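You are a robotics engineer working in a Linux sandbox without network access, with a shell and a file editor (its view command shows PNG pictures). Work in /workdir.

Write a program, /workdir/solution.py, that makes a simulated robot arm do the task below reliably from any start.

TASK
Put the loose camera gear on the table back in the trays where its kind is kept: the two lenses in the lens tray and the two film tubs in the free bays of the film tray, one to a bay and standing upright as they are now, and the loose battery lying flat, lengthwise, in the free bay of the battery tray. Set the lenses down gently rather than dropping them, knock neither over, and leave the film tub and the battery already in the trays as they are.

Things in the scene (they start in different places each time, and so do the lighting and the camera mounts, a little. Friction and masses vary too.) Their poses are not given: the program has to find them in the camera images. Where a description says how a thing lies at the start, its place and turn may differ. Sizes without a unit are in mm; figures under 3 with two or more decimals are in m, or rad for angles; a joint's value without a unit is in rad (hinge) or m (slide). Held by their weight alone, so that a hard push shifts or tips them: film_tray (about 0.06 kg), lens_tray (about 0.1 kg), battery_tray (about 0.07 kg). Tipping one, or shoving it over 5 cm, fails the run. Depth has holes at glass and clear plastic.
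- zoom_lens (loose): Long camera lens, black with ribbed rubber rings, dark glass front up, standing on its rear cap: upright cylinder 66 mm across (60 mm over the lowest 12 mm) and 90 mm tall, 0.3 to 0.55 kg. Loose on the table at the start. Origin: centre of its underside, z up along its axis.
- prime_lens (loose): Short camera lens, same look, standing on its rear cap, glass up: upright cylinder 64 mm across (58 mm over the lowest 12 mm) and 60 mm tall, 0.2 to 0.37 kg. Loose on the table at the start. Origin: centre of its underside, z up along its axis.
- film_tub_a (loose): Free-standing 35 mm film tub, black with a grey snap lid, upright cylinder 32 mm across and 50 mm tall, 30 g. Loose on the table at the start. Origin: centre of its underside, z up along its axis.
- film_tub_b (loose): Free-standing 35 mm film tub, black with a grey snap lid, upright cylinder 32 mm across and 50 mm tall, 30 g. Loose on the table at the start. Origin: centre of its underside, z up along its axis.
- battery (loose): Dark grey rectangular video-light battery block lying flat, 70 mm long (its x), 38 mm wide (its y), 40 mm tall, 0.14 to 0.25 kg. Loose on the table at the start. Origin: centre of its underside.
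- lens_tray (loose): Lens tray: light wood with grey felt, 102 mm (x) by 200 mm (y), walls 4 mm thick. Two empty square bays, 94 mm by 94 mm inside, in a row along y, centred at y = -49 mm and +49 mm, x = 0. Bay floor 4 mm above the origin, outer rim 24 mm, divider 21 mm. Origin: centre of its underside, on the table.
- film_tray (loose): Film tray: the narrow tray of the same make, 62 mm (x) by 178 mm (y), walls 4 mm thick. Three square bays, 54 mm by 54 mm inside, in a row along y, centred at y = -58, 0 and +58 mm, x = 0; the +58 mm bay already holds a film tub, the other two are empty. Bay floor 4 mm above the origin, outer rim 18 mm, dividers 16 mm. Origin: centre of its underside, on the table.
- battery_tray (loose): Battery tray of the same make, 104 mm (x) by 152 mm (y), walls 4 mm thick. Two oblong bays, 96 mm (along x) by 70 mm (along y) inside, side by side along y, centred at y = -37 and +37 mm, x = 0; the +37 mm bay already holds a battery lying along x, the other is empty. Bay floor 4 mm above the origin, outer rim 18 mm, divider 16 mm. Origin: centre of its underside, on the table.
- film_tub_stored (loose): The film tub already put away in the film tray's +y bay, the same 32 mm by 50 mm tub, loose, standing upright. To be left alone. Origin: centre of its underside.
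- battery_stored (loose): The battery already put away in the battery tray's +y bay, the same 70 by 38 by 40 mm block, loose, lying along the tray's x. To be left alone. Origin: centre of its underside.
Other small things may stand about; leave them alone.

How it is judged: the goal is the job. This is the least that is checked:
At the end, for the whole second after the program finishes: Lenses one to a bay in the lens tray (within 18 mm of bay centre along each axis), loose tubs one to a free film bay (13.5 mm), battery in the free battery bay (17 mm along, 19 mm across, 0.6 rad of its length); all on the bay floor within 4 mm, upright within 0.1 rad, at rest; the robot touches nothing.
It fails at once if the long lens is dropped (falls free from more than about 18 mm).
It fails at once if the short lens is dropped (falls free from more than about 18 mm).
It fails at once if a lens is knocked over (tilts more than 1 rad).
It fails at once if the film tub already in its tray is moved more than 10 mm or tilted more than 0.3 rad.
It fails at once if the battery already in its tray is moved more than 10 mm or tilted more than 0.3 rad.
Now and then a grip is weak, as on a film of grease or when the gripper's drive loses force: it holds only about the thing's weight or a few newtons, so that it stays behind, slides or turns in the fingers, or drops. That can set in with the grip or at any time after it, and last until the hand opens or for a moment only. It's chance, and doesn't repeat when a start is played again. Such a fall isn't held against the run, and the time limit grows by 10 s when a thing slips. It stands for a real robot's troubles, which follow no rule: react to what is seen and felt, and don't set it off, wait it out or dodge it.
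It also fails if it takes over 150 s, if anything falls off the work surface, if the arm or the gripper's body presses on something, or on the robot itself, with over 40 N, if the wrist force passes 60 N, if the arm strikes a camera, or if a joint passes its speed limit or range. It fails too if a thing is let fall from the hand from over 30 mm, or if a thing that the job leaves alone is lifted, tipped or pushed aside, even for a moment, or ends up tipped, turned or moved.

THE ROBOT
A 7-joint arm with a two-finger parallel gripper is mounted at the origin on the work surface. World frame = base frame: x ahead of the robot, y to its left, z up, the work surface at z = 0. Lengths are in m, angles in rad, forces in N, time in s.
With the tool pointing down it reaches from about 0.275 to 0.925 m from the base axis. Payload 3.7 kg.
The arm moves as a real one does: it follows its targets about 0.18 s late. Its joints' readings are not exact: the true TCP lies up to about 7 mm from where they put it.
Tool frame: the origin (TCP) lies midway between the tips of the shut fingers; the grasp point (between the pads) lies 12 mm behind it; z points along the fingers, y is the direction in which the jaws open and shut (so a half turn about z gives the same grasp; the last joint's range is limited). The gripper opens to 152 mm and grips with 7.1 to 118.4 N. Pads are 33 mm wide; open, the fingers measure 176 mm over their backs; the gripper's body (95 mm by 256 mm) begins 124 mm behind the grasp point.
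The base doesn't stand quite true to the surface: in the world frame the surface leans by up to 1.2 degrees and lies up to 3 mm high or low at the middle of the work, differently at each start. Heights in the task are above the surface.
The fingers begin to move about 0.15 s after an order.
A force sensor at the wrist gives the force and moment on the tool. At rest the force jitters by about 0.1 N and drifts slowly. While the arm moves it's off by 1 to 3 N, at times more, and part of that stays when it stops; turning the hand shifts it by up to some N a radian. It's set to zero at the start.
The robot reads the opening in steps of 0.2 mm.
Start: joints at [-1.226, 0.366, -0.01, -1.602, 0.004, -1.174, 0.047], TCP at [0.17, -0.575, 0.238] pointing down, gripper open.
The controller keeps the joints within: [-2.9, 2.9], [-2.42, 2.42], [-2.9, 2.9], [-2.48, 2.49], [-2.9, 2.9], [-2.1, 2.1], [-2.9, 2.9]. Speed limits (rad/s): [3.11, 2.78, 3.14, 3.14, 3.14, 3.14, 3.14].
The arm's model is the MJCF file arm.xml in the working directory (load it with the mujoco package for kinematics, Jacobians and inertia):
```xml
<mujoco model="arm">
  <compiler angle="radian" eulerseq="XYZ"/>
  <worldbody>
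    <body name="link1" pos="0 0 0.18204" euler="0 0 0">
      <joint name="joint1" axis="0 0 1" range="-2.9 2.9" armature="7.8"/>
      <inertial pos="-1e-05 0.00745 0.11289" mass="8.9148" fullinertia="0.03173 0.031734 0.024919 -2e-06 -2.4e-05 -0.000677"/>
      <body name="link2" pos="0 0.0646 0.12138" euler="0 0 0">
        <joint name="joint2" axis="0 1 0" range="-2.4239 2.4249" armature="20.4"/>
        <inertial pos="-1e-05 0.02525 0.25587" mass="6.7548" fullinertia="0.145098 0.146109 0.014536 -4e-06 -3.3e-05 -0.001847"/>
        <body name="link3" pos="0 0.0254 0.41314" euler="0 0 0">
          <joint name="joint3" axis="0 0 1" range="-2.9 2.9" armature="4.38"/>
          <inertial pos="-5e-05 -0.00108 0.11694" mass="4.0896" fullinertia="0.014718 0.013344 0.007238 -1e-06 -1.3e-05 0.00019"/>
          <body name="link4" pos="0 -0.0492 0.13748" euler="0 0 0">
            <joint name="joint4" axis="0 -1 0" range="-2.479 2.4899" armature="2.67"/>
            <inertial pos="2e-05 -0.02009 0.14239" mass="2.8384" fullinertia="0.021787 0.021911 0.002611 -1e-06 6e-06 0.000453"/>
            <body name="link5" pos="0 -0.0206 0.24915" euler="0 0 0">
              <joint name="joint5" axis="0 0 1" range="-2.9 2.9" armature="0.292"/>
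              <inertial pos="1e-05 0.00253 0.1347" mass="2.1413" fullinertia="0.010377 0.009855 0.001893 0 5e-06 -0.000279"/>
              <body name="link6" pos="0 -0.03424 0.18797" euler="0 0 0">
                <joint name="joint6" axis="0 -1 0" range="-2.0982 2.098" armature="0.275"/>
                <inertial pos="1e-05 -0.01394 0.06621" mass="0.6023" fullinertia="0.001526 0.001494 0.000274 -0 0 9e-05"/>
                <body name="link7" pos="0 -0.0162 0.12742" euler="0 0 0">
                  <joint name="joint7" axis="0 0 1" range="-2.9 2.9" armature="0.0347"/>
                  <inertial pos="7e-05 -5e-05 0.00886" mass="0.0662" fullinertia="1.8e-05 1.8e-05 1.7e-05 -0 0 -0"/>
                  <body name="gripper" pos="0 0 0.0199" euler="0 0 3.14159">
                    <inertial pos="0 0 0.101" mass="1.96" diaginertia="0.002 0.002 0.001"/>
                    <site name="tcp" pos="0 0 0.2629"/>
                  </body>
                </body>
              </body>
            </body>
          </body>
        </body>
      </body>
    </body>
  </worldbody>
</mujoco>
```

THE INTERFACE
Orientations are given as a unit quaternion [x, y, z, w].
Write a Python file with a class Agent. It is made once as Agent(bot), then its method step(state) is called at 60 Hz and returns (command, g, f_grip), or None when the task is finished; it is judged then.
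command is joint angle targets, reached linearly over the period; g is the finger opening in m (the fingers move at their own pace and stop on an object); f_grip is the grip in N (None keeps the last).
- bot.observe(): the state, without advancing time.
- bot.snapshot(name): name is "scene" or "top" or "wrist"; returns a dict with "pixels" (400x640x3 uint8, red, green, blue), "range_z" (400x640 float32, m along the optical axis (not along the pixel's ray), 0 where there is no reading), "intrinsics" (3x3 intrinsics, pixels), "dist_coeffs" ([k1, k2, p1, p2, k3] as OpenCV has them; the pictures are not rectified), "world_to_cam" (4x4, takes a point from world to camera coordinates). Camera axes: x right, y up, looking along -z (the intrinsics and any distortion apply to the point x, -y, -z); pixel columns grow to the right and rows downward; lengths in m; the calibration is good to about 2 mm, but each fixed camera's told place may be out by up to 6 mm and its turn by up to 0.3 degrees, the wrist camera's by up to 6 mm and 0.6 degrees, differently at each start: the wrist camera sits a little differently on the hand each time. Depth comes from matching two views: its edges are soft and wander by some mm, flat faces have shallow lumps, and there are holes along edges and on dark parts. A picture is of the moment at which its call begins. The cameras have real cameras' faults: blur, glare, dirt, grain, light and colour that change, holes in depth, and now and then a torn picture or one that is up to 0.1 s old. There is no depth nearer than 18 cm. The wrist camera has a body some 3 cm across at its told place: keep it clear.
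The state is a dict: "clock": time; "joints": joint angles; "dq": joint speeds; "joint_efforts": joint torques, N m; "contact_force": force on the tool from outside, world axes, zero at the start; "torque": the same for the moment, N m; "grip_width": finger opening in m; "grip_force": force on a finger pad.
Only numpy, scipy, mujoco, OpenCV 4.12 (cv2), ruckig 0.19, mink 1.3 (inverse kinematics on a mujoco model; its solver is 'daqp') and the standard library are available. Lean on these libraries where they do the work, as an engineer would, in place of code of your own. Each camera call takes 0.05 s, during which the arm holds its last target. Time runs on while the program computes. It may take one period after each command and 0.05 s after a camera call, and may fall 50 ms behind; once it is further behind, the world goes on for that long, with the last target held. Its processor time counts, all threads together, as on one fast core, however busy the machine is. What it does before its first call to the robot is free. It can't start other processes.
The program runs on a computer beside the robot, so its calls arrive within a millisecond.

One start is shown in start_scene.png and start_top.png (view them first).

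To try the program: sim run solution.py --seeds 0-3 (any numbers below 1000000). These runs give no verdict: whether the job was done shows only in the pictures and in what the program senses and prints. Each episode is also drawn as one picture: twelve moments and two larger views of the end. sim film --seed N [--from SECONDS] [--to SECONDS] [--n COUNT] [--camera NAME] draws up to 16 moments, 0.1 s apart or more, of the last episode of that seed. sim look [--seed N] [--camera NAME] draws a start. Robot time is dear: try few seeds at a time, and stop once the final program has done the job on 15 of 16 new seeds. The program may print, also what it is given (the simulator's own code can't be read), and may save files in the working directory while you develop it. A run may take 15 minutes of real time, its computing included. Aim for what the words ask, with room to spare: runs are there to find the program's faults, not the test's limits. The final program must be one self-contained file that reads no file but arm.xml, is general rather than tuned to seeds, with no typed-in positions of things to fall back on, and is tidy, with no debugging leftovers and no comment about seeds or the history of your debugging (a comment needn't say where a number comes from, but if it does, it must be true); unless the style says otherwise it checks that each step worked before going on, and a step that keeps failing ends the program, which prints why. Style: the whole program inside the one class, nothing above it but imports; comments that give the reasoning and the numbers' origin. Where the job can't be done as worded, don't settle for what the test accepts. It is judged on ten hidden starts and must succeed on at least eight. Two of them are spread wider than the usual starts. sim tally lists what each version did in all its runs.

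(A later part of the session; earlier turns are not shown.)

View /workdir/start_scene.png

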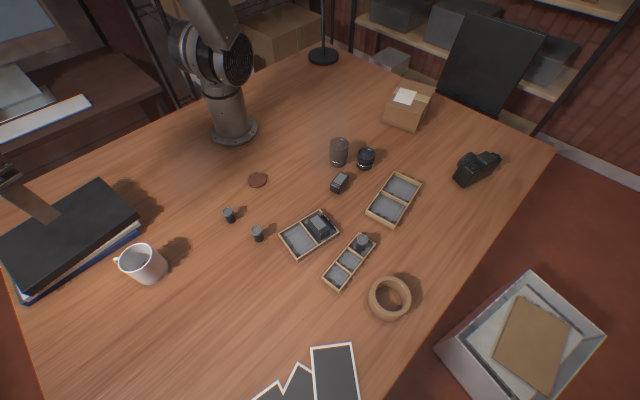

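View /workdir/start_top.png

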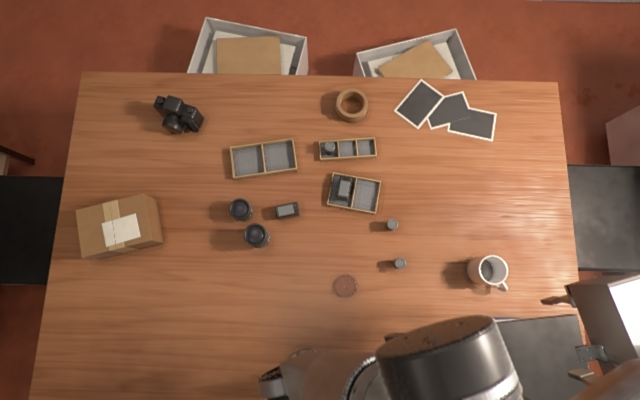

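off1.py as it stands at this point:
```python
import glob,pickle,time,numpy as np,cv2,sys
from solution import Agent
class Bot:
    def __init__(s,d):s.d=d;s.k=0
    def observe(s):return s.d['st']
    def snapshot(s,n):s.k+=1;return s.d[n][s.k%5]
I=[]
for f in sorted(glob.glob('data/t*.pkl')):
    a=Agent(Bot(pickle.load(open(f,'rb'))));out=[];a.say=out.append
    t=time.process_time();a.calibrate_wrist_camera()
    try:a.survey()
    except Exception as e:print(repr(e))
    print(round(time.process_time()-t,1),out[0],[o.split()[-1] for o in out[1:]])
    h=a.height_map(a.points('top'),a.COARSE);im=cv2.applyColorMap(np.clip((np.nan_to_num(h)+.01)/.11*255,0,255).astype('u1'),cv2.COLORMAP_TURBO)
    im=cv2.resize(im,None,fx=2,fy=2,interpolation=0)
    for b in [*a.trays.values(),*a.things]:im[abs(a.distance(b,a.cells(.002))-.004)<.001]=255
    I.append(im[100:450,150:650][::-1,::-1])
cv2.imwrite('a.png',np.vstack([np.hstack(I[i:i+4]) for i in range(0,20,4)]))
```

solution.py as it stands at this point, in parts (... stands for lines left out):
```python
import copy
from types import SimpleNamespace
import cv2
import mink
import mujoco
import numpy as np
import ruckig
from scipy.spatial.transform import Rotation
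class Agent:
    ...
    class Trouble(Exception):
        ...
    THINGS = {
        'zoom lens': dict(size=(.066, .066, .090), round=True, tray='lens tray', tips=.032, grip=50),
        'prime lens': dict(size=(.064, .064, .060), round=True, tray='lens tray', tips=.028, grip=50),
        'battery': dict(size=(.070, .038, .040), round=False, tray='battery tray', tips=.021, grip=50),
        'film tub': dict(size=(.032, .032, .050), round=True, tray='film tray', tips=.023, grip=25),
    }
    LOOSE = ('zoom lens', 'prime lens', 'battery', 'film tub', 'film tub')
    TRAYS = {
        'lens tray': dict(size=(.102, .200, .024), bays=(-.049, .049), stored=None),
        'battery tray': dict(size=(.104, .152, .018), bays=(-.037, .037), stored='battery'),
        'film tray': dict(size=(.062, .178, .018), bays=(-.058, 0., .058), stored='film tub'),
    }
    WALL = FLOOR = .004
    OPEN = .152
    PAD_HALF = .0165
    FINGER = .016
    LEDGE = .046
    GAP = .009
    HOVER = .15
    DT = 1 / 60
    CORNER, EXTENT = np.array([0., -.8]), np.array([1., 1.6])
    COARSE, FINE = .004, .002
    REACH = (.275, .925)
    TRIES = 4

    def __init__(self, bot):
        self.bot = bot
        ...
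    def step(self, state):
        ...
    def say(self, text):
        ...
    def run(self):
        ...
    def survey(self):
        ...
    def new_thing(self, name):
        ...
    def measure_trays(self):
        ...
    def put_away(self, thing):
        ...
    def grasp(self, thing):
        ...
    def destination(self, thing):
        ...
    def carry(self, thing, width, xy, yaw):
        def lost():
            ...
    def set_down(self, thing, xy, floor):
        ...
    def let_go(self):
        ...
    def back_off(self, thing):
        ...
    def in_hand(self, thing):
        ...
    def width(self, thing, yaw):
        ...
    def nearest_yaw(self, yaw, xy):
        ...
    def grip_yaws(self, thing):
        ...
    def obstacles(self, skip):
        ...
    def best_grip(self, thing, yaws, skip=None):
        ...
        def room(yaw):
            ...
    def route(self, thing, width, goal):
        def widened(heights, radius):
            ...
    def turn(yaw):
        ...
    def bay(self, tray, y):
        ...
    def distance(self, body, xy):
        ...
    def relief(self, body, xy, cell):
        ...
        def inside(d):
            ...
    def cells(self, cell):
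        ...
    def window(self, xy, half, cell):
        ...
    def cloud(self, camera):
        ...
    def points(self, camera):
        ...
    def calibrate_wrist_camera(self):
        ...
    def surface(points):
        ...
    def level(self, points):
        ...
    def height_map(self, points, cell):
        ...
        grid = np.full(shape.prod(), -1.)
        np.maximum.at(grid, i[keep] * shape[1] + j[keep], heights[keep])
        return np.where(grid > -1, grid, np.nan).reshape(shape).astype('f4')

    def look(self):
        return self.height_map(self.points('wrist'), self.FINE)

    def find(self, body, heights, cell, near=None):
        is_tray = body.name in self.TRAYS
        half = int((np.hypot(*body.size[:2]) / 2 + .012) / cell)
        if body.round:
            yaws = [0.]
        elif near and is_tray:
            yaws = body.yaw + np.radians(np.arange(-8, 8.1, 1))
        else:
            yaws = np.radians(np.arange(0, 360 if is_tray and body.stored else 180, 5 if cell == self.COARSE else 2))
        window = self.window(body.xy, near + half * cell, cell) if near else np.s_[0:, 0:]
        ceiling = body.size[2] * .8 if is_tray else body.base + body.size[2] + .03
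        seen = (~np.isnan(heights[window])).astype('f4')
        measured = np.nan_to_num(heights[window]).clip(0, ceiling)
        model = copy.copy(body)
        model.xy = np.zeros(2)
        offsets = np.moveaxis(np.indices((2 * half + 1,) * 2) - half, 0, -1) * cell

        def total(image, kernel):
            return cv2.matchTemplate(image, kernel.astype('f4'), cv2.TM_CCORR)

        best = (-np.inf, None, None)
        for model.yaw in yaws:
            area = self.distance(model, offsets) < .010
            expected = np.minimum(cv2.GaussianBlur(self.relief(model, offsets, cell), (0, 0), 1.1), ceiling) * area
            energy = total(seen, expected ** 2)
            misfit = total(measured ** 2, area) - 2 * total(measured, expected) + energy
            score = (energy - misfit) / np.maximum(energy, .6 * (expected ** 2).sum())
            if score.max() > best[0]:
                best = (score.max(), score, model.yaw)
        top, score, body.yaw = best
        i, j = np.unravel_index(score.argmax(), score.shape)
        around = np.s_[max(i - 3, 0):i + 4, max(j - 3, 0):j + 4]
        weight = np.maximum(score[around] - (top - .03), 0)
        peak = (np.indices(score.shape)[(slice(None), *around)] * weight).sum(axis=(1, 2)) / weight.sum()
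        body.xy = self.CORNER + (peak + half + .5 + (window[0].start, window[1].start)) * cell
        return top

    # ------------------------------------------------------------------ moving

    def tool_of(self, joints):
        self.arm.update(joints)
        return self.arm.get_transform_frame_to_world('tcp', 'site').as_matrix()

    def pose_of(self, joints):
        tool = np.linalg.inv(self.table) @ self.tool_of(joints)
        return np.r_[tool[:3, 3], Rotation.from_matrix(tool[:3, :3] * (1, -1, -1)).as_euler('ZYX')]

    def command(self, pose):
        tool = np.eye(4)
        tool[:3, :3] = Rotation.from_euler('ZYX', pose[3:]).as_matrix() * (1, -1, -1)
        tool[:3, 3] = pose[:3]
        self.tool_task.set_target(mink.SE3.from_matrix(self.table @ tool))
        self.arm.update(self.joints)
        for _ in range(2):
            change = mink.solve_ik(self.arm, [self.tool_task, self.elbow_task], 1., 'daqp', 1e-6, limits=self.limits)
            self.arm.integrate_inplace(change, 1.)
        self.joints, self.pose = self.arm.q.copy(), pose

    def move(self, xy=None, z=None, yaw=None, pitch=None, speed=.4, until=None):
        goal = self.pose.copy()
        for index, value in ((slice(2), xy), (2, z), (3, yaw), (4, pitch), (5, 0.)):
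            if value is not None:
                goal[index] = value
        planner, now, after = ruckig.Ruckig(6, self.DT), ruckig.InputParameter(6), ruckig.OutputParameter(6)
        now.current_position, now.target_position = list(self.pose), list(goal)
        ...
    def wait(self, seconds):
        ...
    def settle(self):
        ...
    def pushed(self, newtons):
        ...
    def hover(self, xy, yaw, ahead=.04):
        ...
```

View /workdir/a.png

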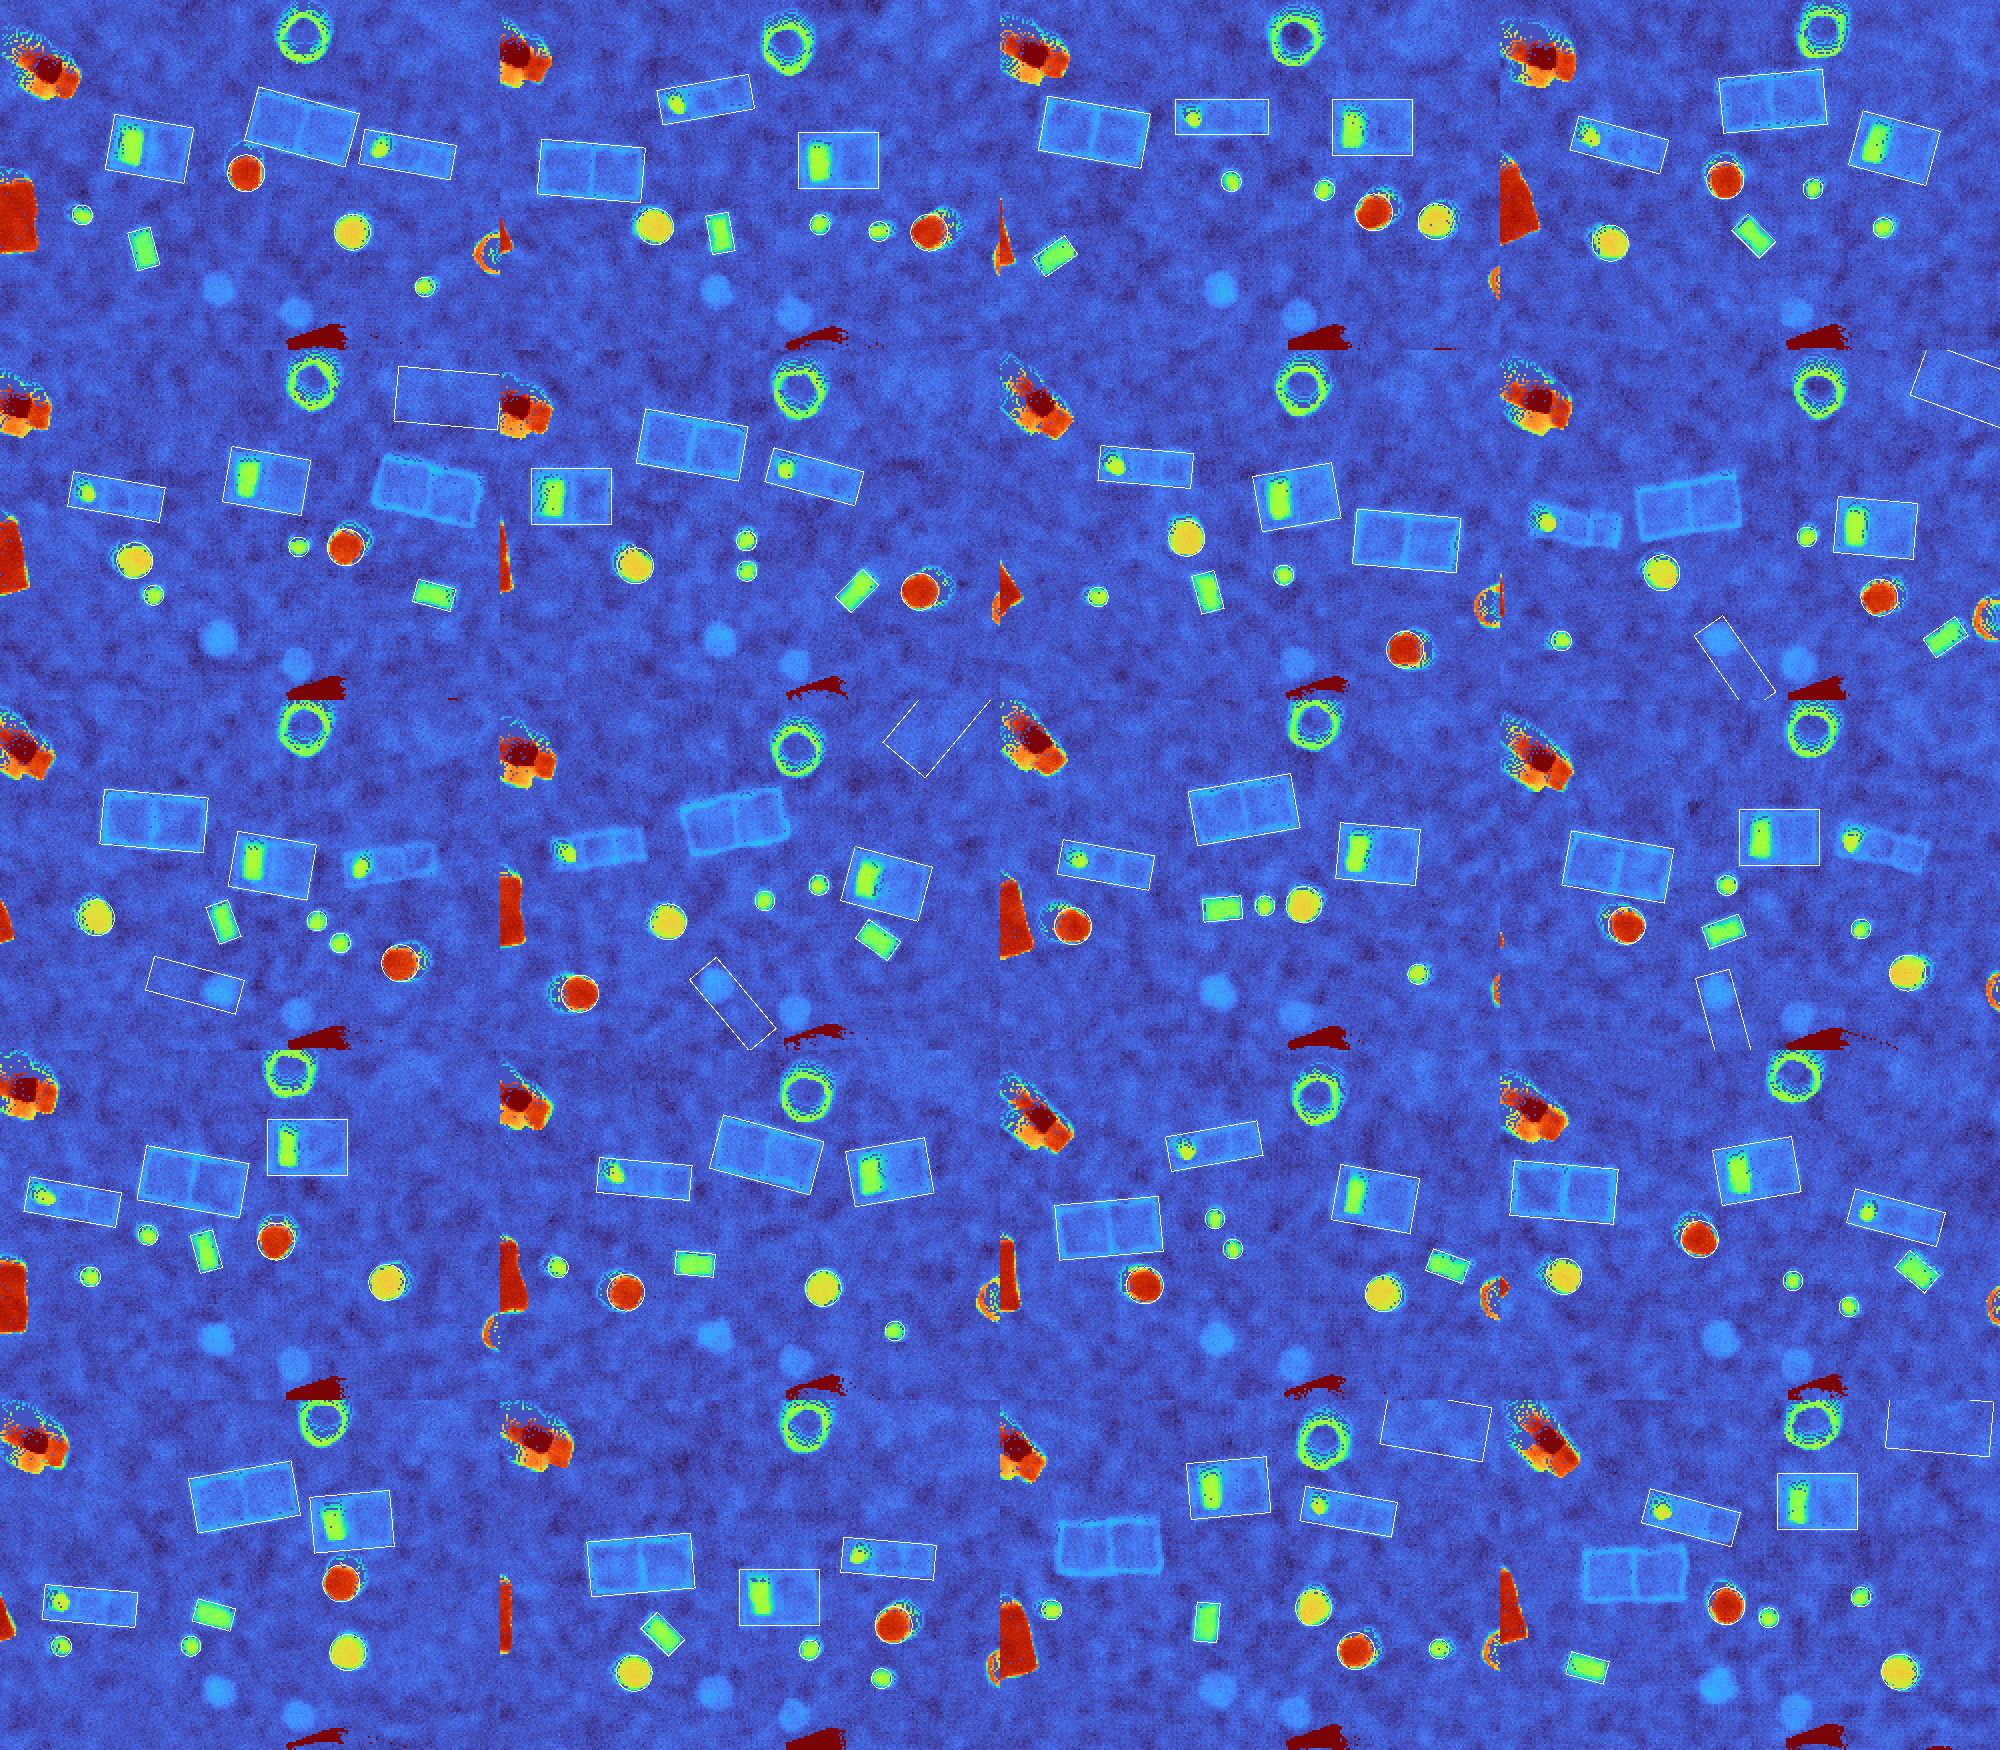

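```bash
cd /workdir; cat > off2.py <<'E'
import glob,pickle,numpy as np,cv2,copy
from solution import Agent
np.set_printoptions(precision=1,suppress=True,linewidth=220)
class Bot:
    def __init__(s,d):s.d=d;s.k=0
    def observe(s):return s.d['st']
    def snapshot(s,n):s.k+=1;return s.d[n][s.k%5]
acc={}
for f in [sorted(glob.glob('data/t*.pkl'))[i] for i in (0,1,2,3,5,6,10,12,13,14,15)]:
    a=Agent(Bot(pickle.load(open(f,'rb'))));a.say=lambda t:0;a.survey()
    h=a.height_map(a.points('top'),a.COARSE)
    for n,t in a.trays.items():
        off=np.moveaxis(np.indices((41,61)),0,-1)*.004-(.08,.12);p=((off@a.turn(t.yaw).T+t.xy)/.004-(0,-200)-.5).astype('f4')
        acc.setdefault(n,[]).append(cv2.remap(h,p[...,1],p[...,0],1))
for n,t in a.trays.items():
    t.xy=np.zeros(2);t.yaw=0;m=cv2.GaussianBlur(a.relief(t,off,.004),(0,0),1.1);o=np.nanmean(acc[n],0)
    print(n);print(o[:,15:22].mean(1)*1e3);print(m[:,15:22].mean(1)*1e3);print(o[18:23].mean(0)*1e3);print(m[18:23].mean(0)*1e3)
E
python off2.py 2>/dev/null
```

```text
lens tray
[ 1.4  1.6  0.9  0.8  1.1  2.9  6.6 11.2 12.1 10.9  8.1  5.7  4.7  4.6  4.8  4.9  4.9  5.1  5.2  5.2  5.3  5.1  5.3  5.1  4.9  4.8  4.8  4.6  4.4  5.1  6.8  9.1 11.5 10.4  5.6  2.4  1.2  0.9  0.9  0.4  0.6]
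[0.  0.  0.  0.  0.1 0.6 2.8 7.  9.6 7.7 5.1 4.1 4.  4.  4.  4.  4.  4.  4.  4.  4.  4.  4.  4.  4.  4.  4.  4.  4.  4.1 5.1 7.7 9.6 7.  2.8 0.6 0.1 0.  0.  0.  0. ]
[ 0.5  0.6  1.1  3.1  6.9  9.6 10.5  8.9  5.6  4.7  4.5  4.4  4.8  4.6  5.2  5.3  5.3  5.5  5.3  5.   5.2  5.   4.9  4.9  4.9  4.4  4.5  5.2  6.9  9.4 11.1  9.5  6.8  5.3  4.5  4.5  4.4  4.7  4.7  4.7  5.2  5.1  5.3
  5.7  5.9  5.7  5.7  5.3  5.3  5.3  5.3  6.   7.1  9.9 11.2 10.8  7.1  3.6  1.8  1.2  1. ]
[ 0.   0.   0.1  1.   3.9  8.   9.2  6.9  4.8  4.1  4.   4.   4.   4.   4.   4.   4.   4.   4.   4.   4.   4.   4.   4.   4.   4.   4.   4.2  5.4  8.8 11.3  8.8  5.4  4.2  4.   4.   4.   4.   4.   4.   4.   4.   4.
  4.   4.   4.   4.   4.   4.   4.   4.   4.1  4.8  6.9  9.2  8.   3.9  1.   0.1  0.   0. ]
battery tray
[1.1 1.2 1.3 1.2 1.2 2.3 4.8 8.  9.  7.9 5.8 5.  4.8 4.4 4.1 4.6 4.6 4.4 4.3 4.6 4.5 4.4 4.5 4.6 4.6 4.8 4.9 4.8 5.1 5.3 6.4 8.2 9.3 8.9 6.2 3.3 1.3 0.6 0.6 0.6 0.7]
[0.  0.  0.  0.  0.1 0.7 3.  6.2 7.4 6.  4.5 4.1 4.  4.  4.  4.  4.  4.  4.  4.  4.  4.  4.  4.  4.  4.  4.  4.  4.  4.1 4.5 6.  7.4 6.2 3.  0.7 0.1 0.  0.  0.  0. ]
[-0.2 -0.4 -0.4 -0.2  0.2  0.1 -0.1  0.   0.6  2.6  5.2  7.7  7.9  6.4  5.   4.4  4.5  4.7  4.4  4.3  4.5  4.4  4.6  5.1  4.7  4.9  5.6  5.6  6.5  8.   8.6  8.9  9.6 15.2 26.7 35.  39.3 43.3 44.7 45.2 45.  44.9 44.2
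 42.1 35.2 23.3 11.3  8.6  8.9  8.2  5.6  2.6  1.   0.4 -0.2 -0.2 -0.2 -0.1 -0.6 -0.4 -0.4]
[ 0.   0.   0.   0.   0.   0.   0.   0.   0.1  0.7  3.   6.2  7.4  6.   4.5  4.1  4.   4.   4.   4.   4.   4.   4.   4.   4.   4.   4.   4.1  5.   7.4  9.1  7.4  5.3  7.3 16.8 31.3 40.9 43.6 44.  44.  44.  43.8 42.1
 35.6 23.3 11.5  6.2  6.2  7.4  6.2  3.   0.7  0.1  0.   0.   0.   0.   0.   0.   0.   0. ]
film tray
[ 4.   3.6  2.5  1.9  1.8  1.2  1.   1.   0.7  0.5  0.9  3.5  7.5 10.   9.6  7.6  6.3  5.6  5.4  5.7  5.7  6.   5.8  5.9  6.1  7.2  8.7  9.7  9.2  6.8  3.4  1.2  0.3  0.3 -0.1  0.2  0.4  0.5  0.1 -0.1  0.3]
[0.  0.  0.  0.  0.  0.  0.  0.  0.  0.  0.4 2.1 5.4 7.7 6.7 5.  4.4 4.3 4.3 4.3 4.3 4.3 4.3 4.3 4.4 5.  6.7 7.7 5.4 2.1 0.4 0.  0.  0.  0.  0.  0.  0.  0.  0.  0. ]
[-0.1 -0.2 -0.1 -0.1  0.3  0.7  2.2  5.6  8.2  8.1  6.9  5.6  5.1  5.   5.1  5.3  5.3  5.3  5.7  5.7  5.7  6.9  8.6  8.7  7.3  6.3  5.5  4.7  4.2  4.4  4.5  4.3  4.6  4.5  4.8  6.1  7.9  9.1 10.2 13.7 24.2 37.6 45.8
 49.3 49.8 49.7 48.5 44.7 37.1 20.8 12.9 10.8  9.2  7.1  3.6  0.7 -0.2 -0.  -0.1  0.1  0.4]
[ 0.   0.   0.   0.   0.   0.1  1.   3.8  7.   7.2  5.5  4.3  4.   4.   4.   4.   4.   4.   4.   4.   4.3  5.6  7.8  8.6  6.8  4.8  4.1  4.   4.   4.   4.   4.   4.   4.   4.1  4.8  6.8  8.7  8.1  8.2 15.4 30.1 43.5
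 50.2 52.3 52.3 50.2 43.5 30.1 15.4  8.1  7.5  7.   3.8  1.   0.1  0.   0.   0.   0.   0. ]
```

```bash
cd /workdir; python - <<'E'
s=open('solution.py').read()
a=s.index("    def find(self");b=s.index("    # ------------------------------------------------------------------ moving")
s=s[:a]+'''    def find(self, body, heights, cell, near=None):
        is_tray = body.name in self.TRAYS
        half = int((np.hypot(*body.size[:2]) / 2 + .012) / cell)
        if body.round:
            yaws = [0.]
        elif near and is_tray:
            yaws = body.yaw + np.radians(np.arange(-8, 8.1, 1))
        else:
            yaws = np.radians(np.arange(0, 360 if is_tray and body.stored else 180, 5 if cell == self.COARSE else 2))
        window = self.window(body.xy, near + half * cell, cell) if near else np.s_[0:, 0:]
        model = copy.copy(body)
        model.xy = np.zeros(2)
        offsets = np.moveaxis(np.indices((2 * half + 1,) * 2) - half, 0, -1) * cell
        best = (-np.inf, None, None)
        for model.yaw in yaws:
            expected = cv2.GaussianBlur(self.relief(model, offsets, cell), (0, 0), 1.1)
            area = self.distance(model, offsets) < .010
            if is_tray:
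                score = self.tray_scores(heights[window], expected, area)
            else:
                score = self.thing_scores(heights[window], expected, area)
            if score.max() > best[0]:
                best = (score.max(), score, model.yaw)
        top, score, body.yaw = best
        i, j = np.unravel_index(score.argmax(), score.shape)
        around = np.s_[max(i - 3, 0):i + 4, max(j - 3, 0):j + 4]
        weight = np.maximum(score[around] - (top - .03), 0)
        peak = (np.indices(score.shape)[(slice(None), *around)] * weight).sum(axis=(1, 2)) / weight.sum()
        body.xy = self.CORNER + (peak + half + .5 + (window[0].start, window[1].start)) * cell
        return top

    @staticmethod
    def slide(image, kernel):
        return cv2.matchTemplate(image.astype('f4'), kernel.astype('f4'), cv2.TM_CCORR)

    def thing_scores(self, heights, expected, area):
        expected = expected * area
        measured = np.nan_to_num(heights).clip(0, expected.max() + .03)
        energy = self.slide(~np.isnan(heights), expected ** 2)
        explained = 2 * self.slide(measured, expected) - self.slide(measured ** 2, area)
        return explained / np.maximum(energy, .6 * (expected ** 2).sum())

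    def tray_scores(self, heights, expected, area):
        tall, halo = (heights > .028).astype('u1'), np.ones((5, 5))
        stored = (expected > .028).astype('u1')
        seen = ~np.isnan(heights) & (cv2.dilate(tall, halo) == 0)
        area = area & (cv2.dilate(stored, halo) == 0)
        measured = np.where(seen, heights, 0)
        expected = (expected - expected[area].mean()) * area
        count = np.maximum(self.slide(seen, area), 1)
        mean = self.slide(measured, area) / count
        covariance = self.slide(measured, expected) - mean * self.slide(seen, expected)
        variance = np.maximum(self.slide(measured ** 2, area) - count * mean ** 2, count * .002 ** 2)
        energy = np.maximum(self.slide(seen, expected ** 2), .6 * (expected ** 2).sum())
        score = covariance / np.sqrt(variance * energy)
        if stored.any():
            score *= np.minimum(self.slide(~(heights < .028), stored) / (.5 * stored.sum()), 1)
        return score

'''+s[b:]
s=s.replace("CORNER, EXTENT = np.array([0., -.8]), np.array([1., 1.6])","CORNER, EXTENT = np.array([0., -.8]), np.array([1., 1.6])")
open('solution.py','w').write(s)
s=open('off1.py').read()
s=s.replace("    I.append(im","""    r=h.copy();o=[]
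    import copy
    for b in a.trays.values():r[a.distance(b,a.cells(.004))<.008]=0
    for b in a.trays.values():o.append(a.find(copy.copy(b),r,.004))
    for b in a.things:r[a.distance(b,a.cells(.004))<.016]=0
    for b in a.things[:4]:o.append(a.find(copy.copy(b),r,.004))
    print('     runner-up',np.round(o,2))
    I.append(im""")
open('off1.py','w').write(s)
E
python off1.py | sed 's/camera error .*\]\] //'
```

View /workdir/a.png

```text
2.8 ['0.65', '0.73', '0.74', '0.95', '0.97', '0.95', '0.89', '0.88']
     runner-up [0.36 0.46 0.46 0.77 0.62 0.66 0.62]
3.1 ['0.71', '0.68', '0.68', '0.95', '0.95', '0.95', '0.91', '0.84']
     runner-up [0.42 0.48 0.52 0.79 0.6  0.73 0.63]
2.7 ['0.69', '0.67', '0.62', '0.94', '0.94', '0.93', '0.90', '0.89']
     runner-up [0.4  0.45 0.47 0.75 0.61 0.71 0.63]
2.7 ['0.64', '0.69', '0.68', '0.95', '0.97', '0.96', '0.93', '0.88']
     runner-up [0.4  0.52 0.51 0.77 0.6  0.71 0.65]
3.1 ['0.69', '0.70', '0.73', '0.96', '0.94', '0.94', '0.87', '0.82']
     runner-up [0.43 0.55 0.45 0.75 0.61 0.76 0.58]
3.4 ['0.74', '0.63', '0.70', '0.91', '0.94', '0.94', '0.95', '0.88']
     runner-up [0.37 0.46 0.46 0.74 0.58 0.68 0.63]
2.9 ['0.71', '0.59', '0.70', '0.93', '0.92', '0.95', '0.91', '0.86']
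     runner-up [0.46 0.45 0.5  0.78 0.64 0.68 0.66]
2.7 ['0.69', '0.66', '0.70', '0.95', '0.95', '0.94', '0.89', '0.88']
     runner-up [0.38 0.45 0.46 0.75 0.59 0.65 0.59]
3.1 ['0.70', '0.68', '0.52', '0.93', '0.93', '0.97', '0.93', '0.88']
     runner-up [0.48 0.54 0.53 0.77 0.61 0.74 0.6 ]
4.3 ['0.66', '0.72', '0.58', '0.93', '0.94', '0.93', '0.95', '0.93']
     runner-up [0.38 0.49 0.47 0.76 0.64 0.66 0.6 ]
3.9 ['0.66', '0.67', '0.75', '0.92', '0.96', '0.93', '0.92', '0.73']
     runner-up [0.36 0.46 0.46 0.78 0.59 0.71 0.62]
3.5 ['0.73', '0.70', '0.73', '0.95', '0.91', '0.96', '0.92', '0.83']
     runner-up [0.35 0.4  0.4  0.76 0.58 0.68 0.59]
3.0 ['0.66', '0.70', '0.65', '0.95', '0.92', '0.95', '0.88', '0.87']
     runner-up [0.36 0.48 0.42 0.77 0.61 0.69 0.62]
2.6 ['0.69', '0.75', '0.69', '0.95', '0.96', '0.95', '0.93', '0.79']
     runner-up [0.37 0.47 0.46 0.76 0.63 0.66 0.6 ]
3.1 ['0.70', '0.63', '0.67', '0.96', '0.94', '0.94', '0.97', '0.94']
     runner-up [0.36 0.47 0.44 0.8  0.56 0.68 0.63]
2.8 ['0.72', '0.66', '0.70', '0.94', '0.95', '0.93', '0.97', '0.93']
     runner-up [0.37 0.41 0.45 0.77 0.58 0.75 0.58]
2.6 ['0.70', '0.69', '0.75', '0.94', '0.95', '0.94', '0.92', '0.85']
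     runner-up [0.4  0.51 0.41 0.76 0.64 0.72 0.58]
2.6 ['0.69', '0.63', '0.76', '0.93', '0.95', '0.96', '0.84', '0.82']
     runner-up [0.36 0.49 0.38 0.76 0.61 0.72 0.61]
3.1 ['0.64', '0.63', '0.67', '0.93', '0.94', '0.94', '0.88', '0.81']
     runner-up [0.41 0.46 0.51 0.75 0.6  0.7  0.61]
3.0 ['0.73', '0.67', '0.70', '0.96', '0.95', '0.94', '0.96', '0.93']
     runner-up [0.39 0.49 0.54 0.77 0.58 0.7  0.62]
```

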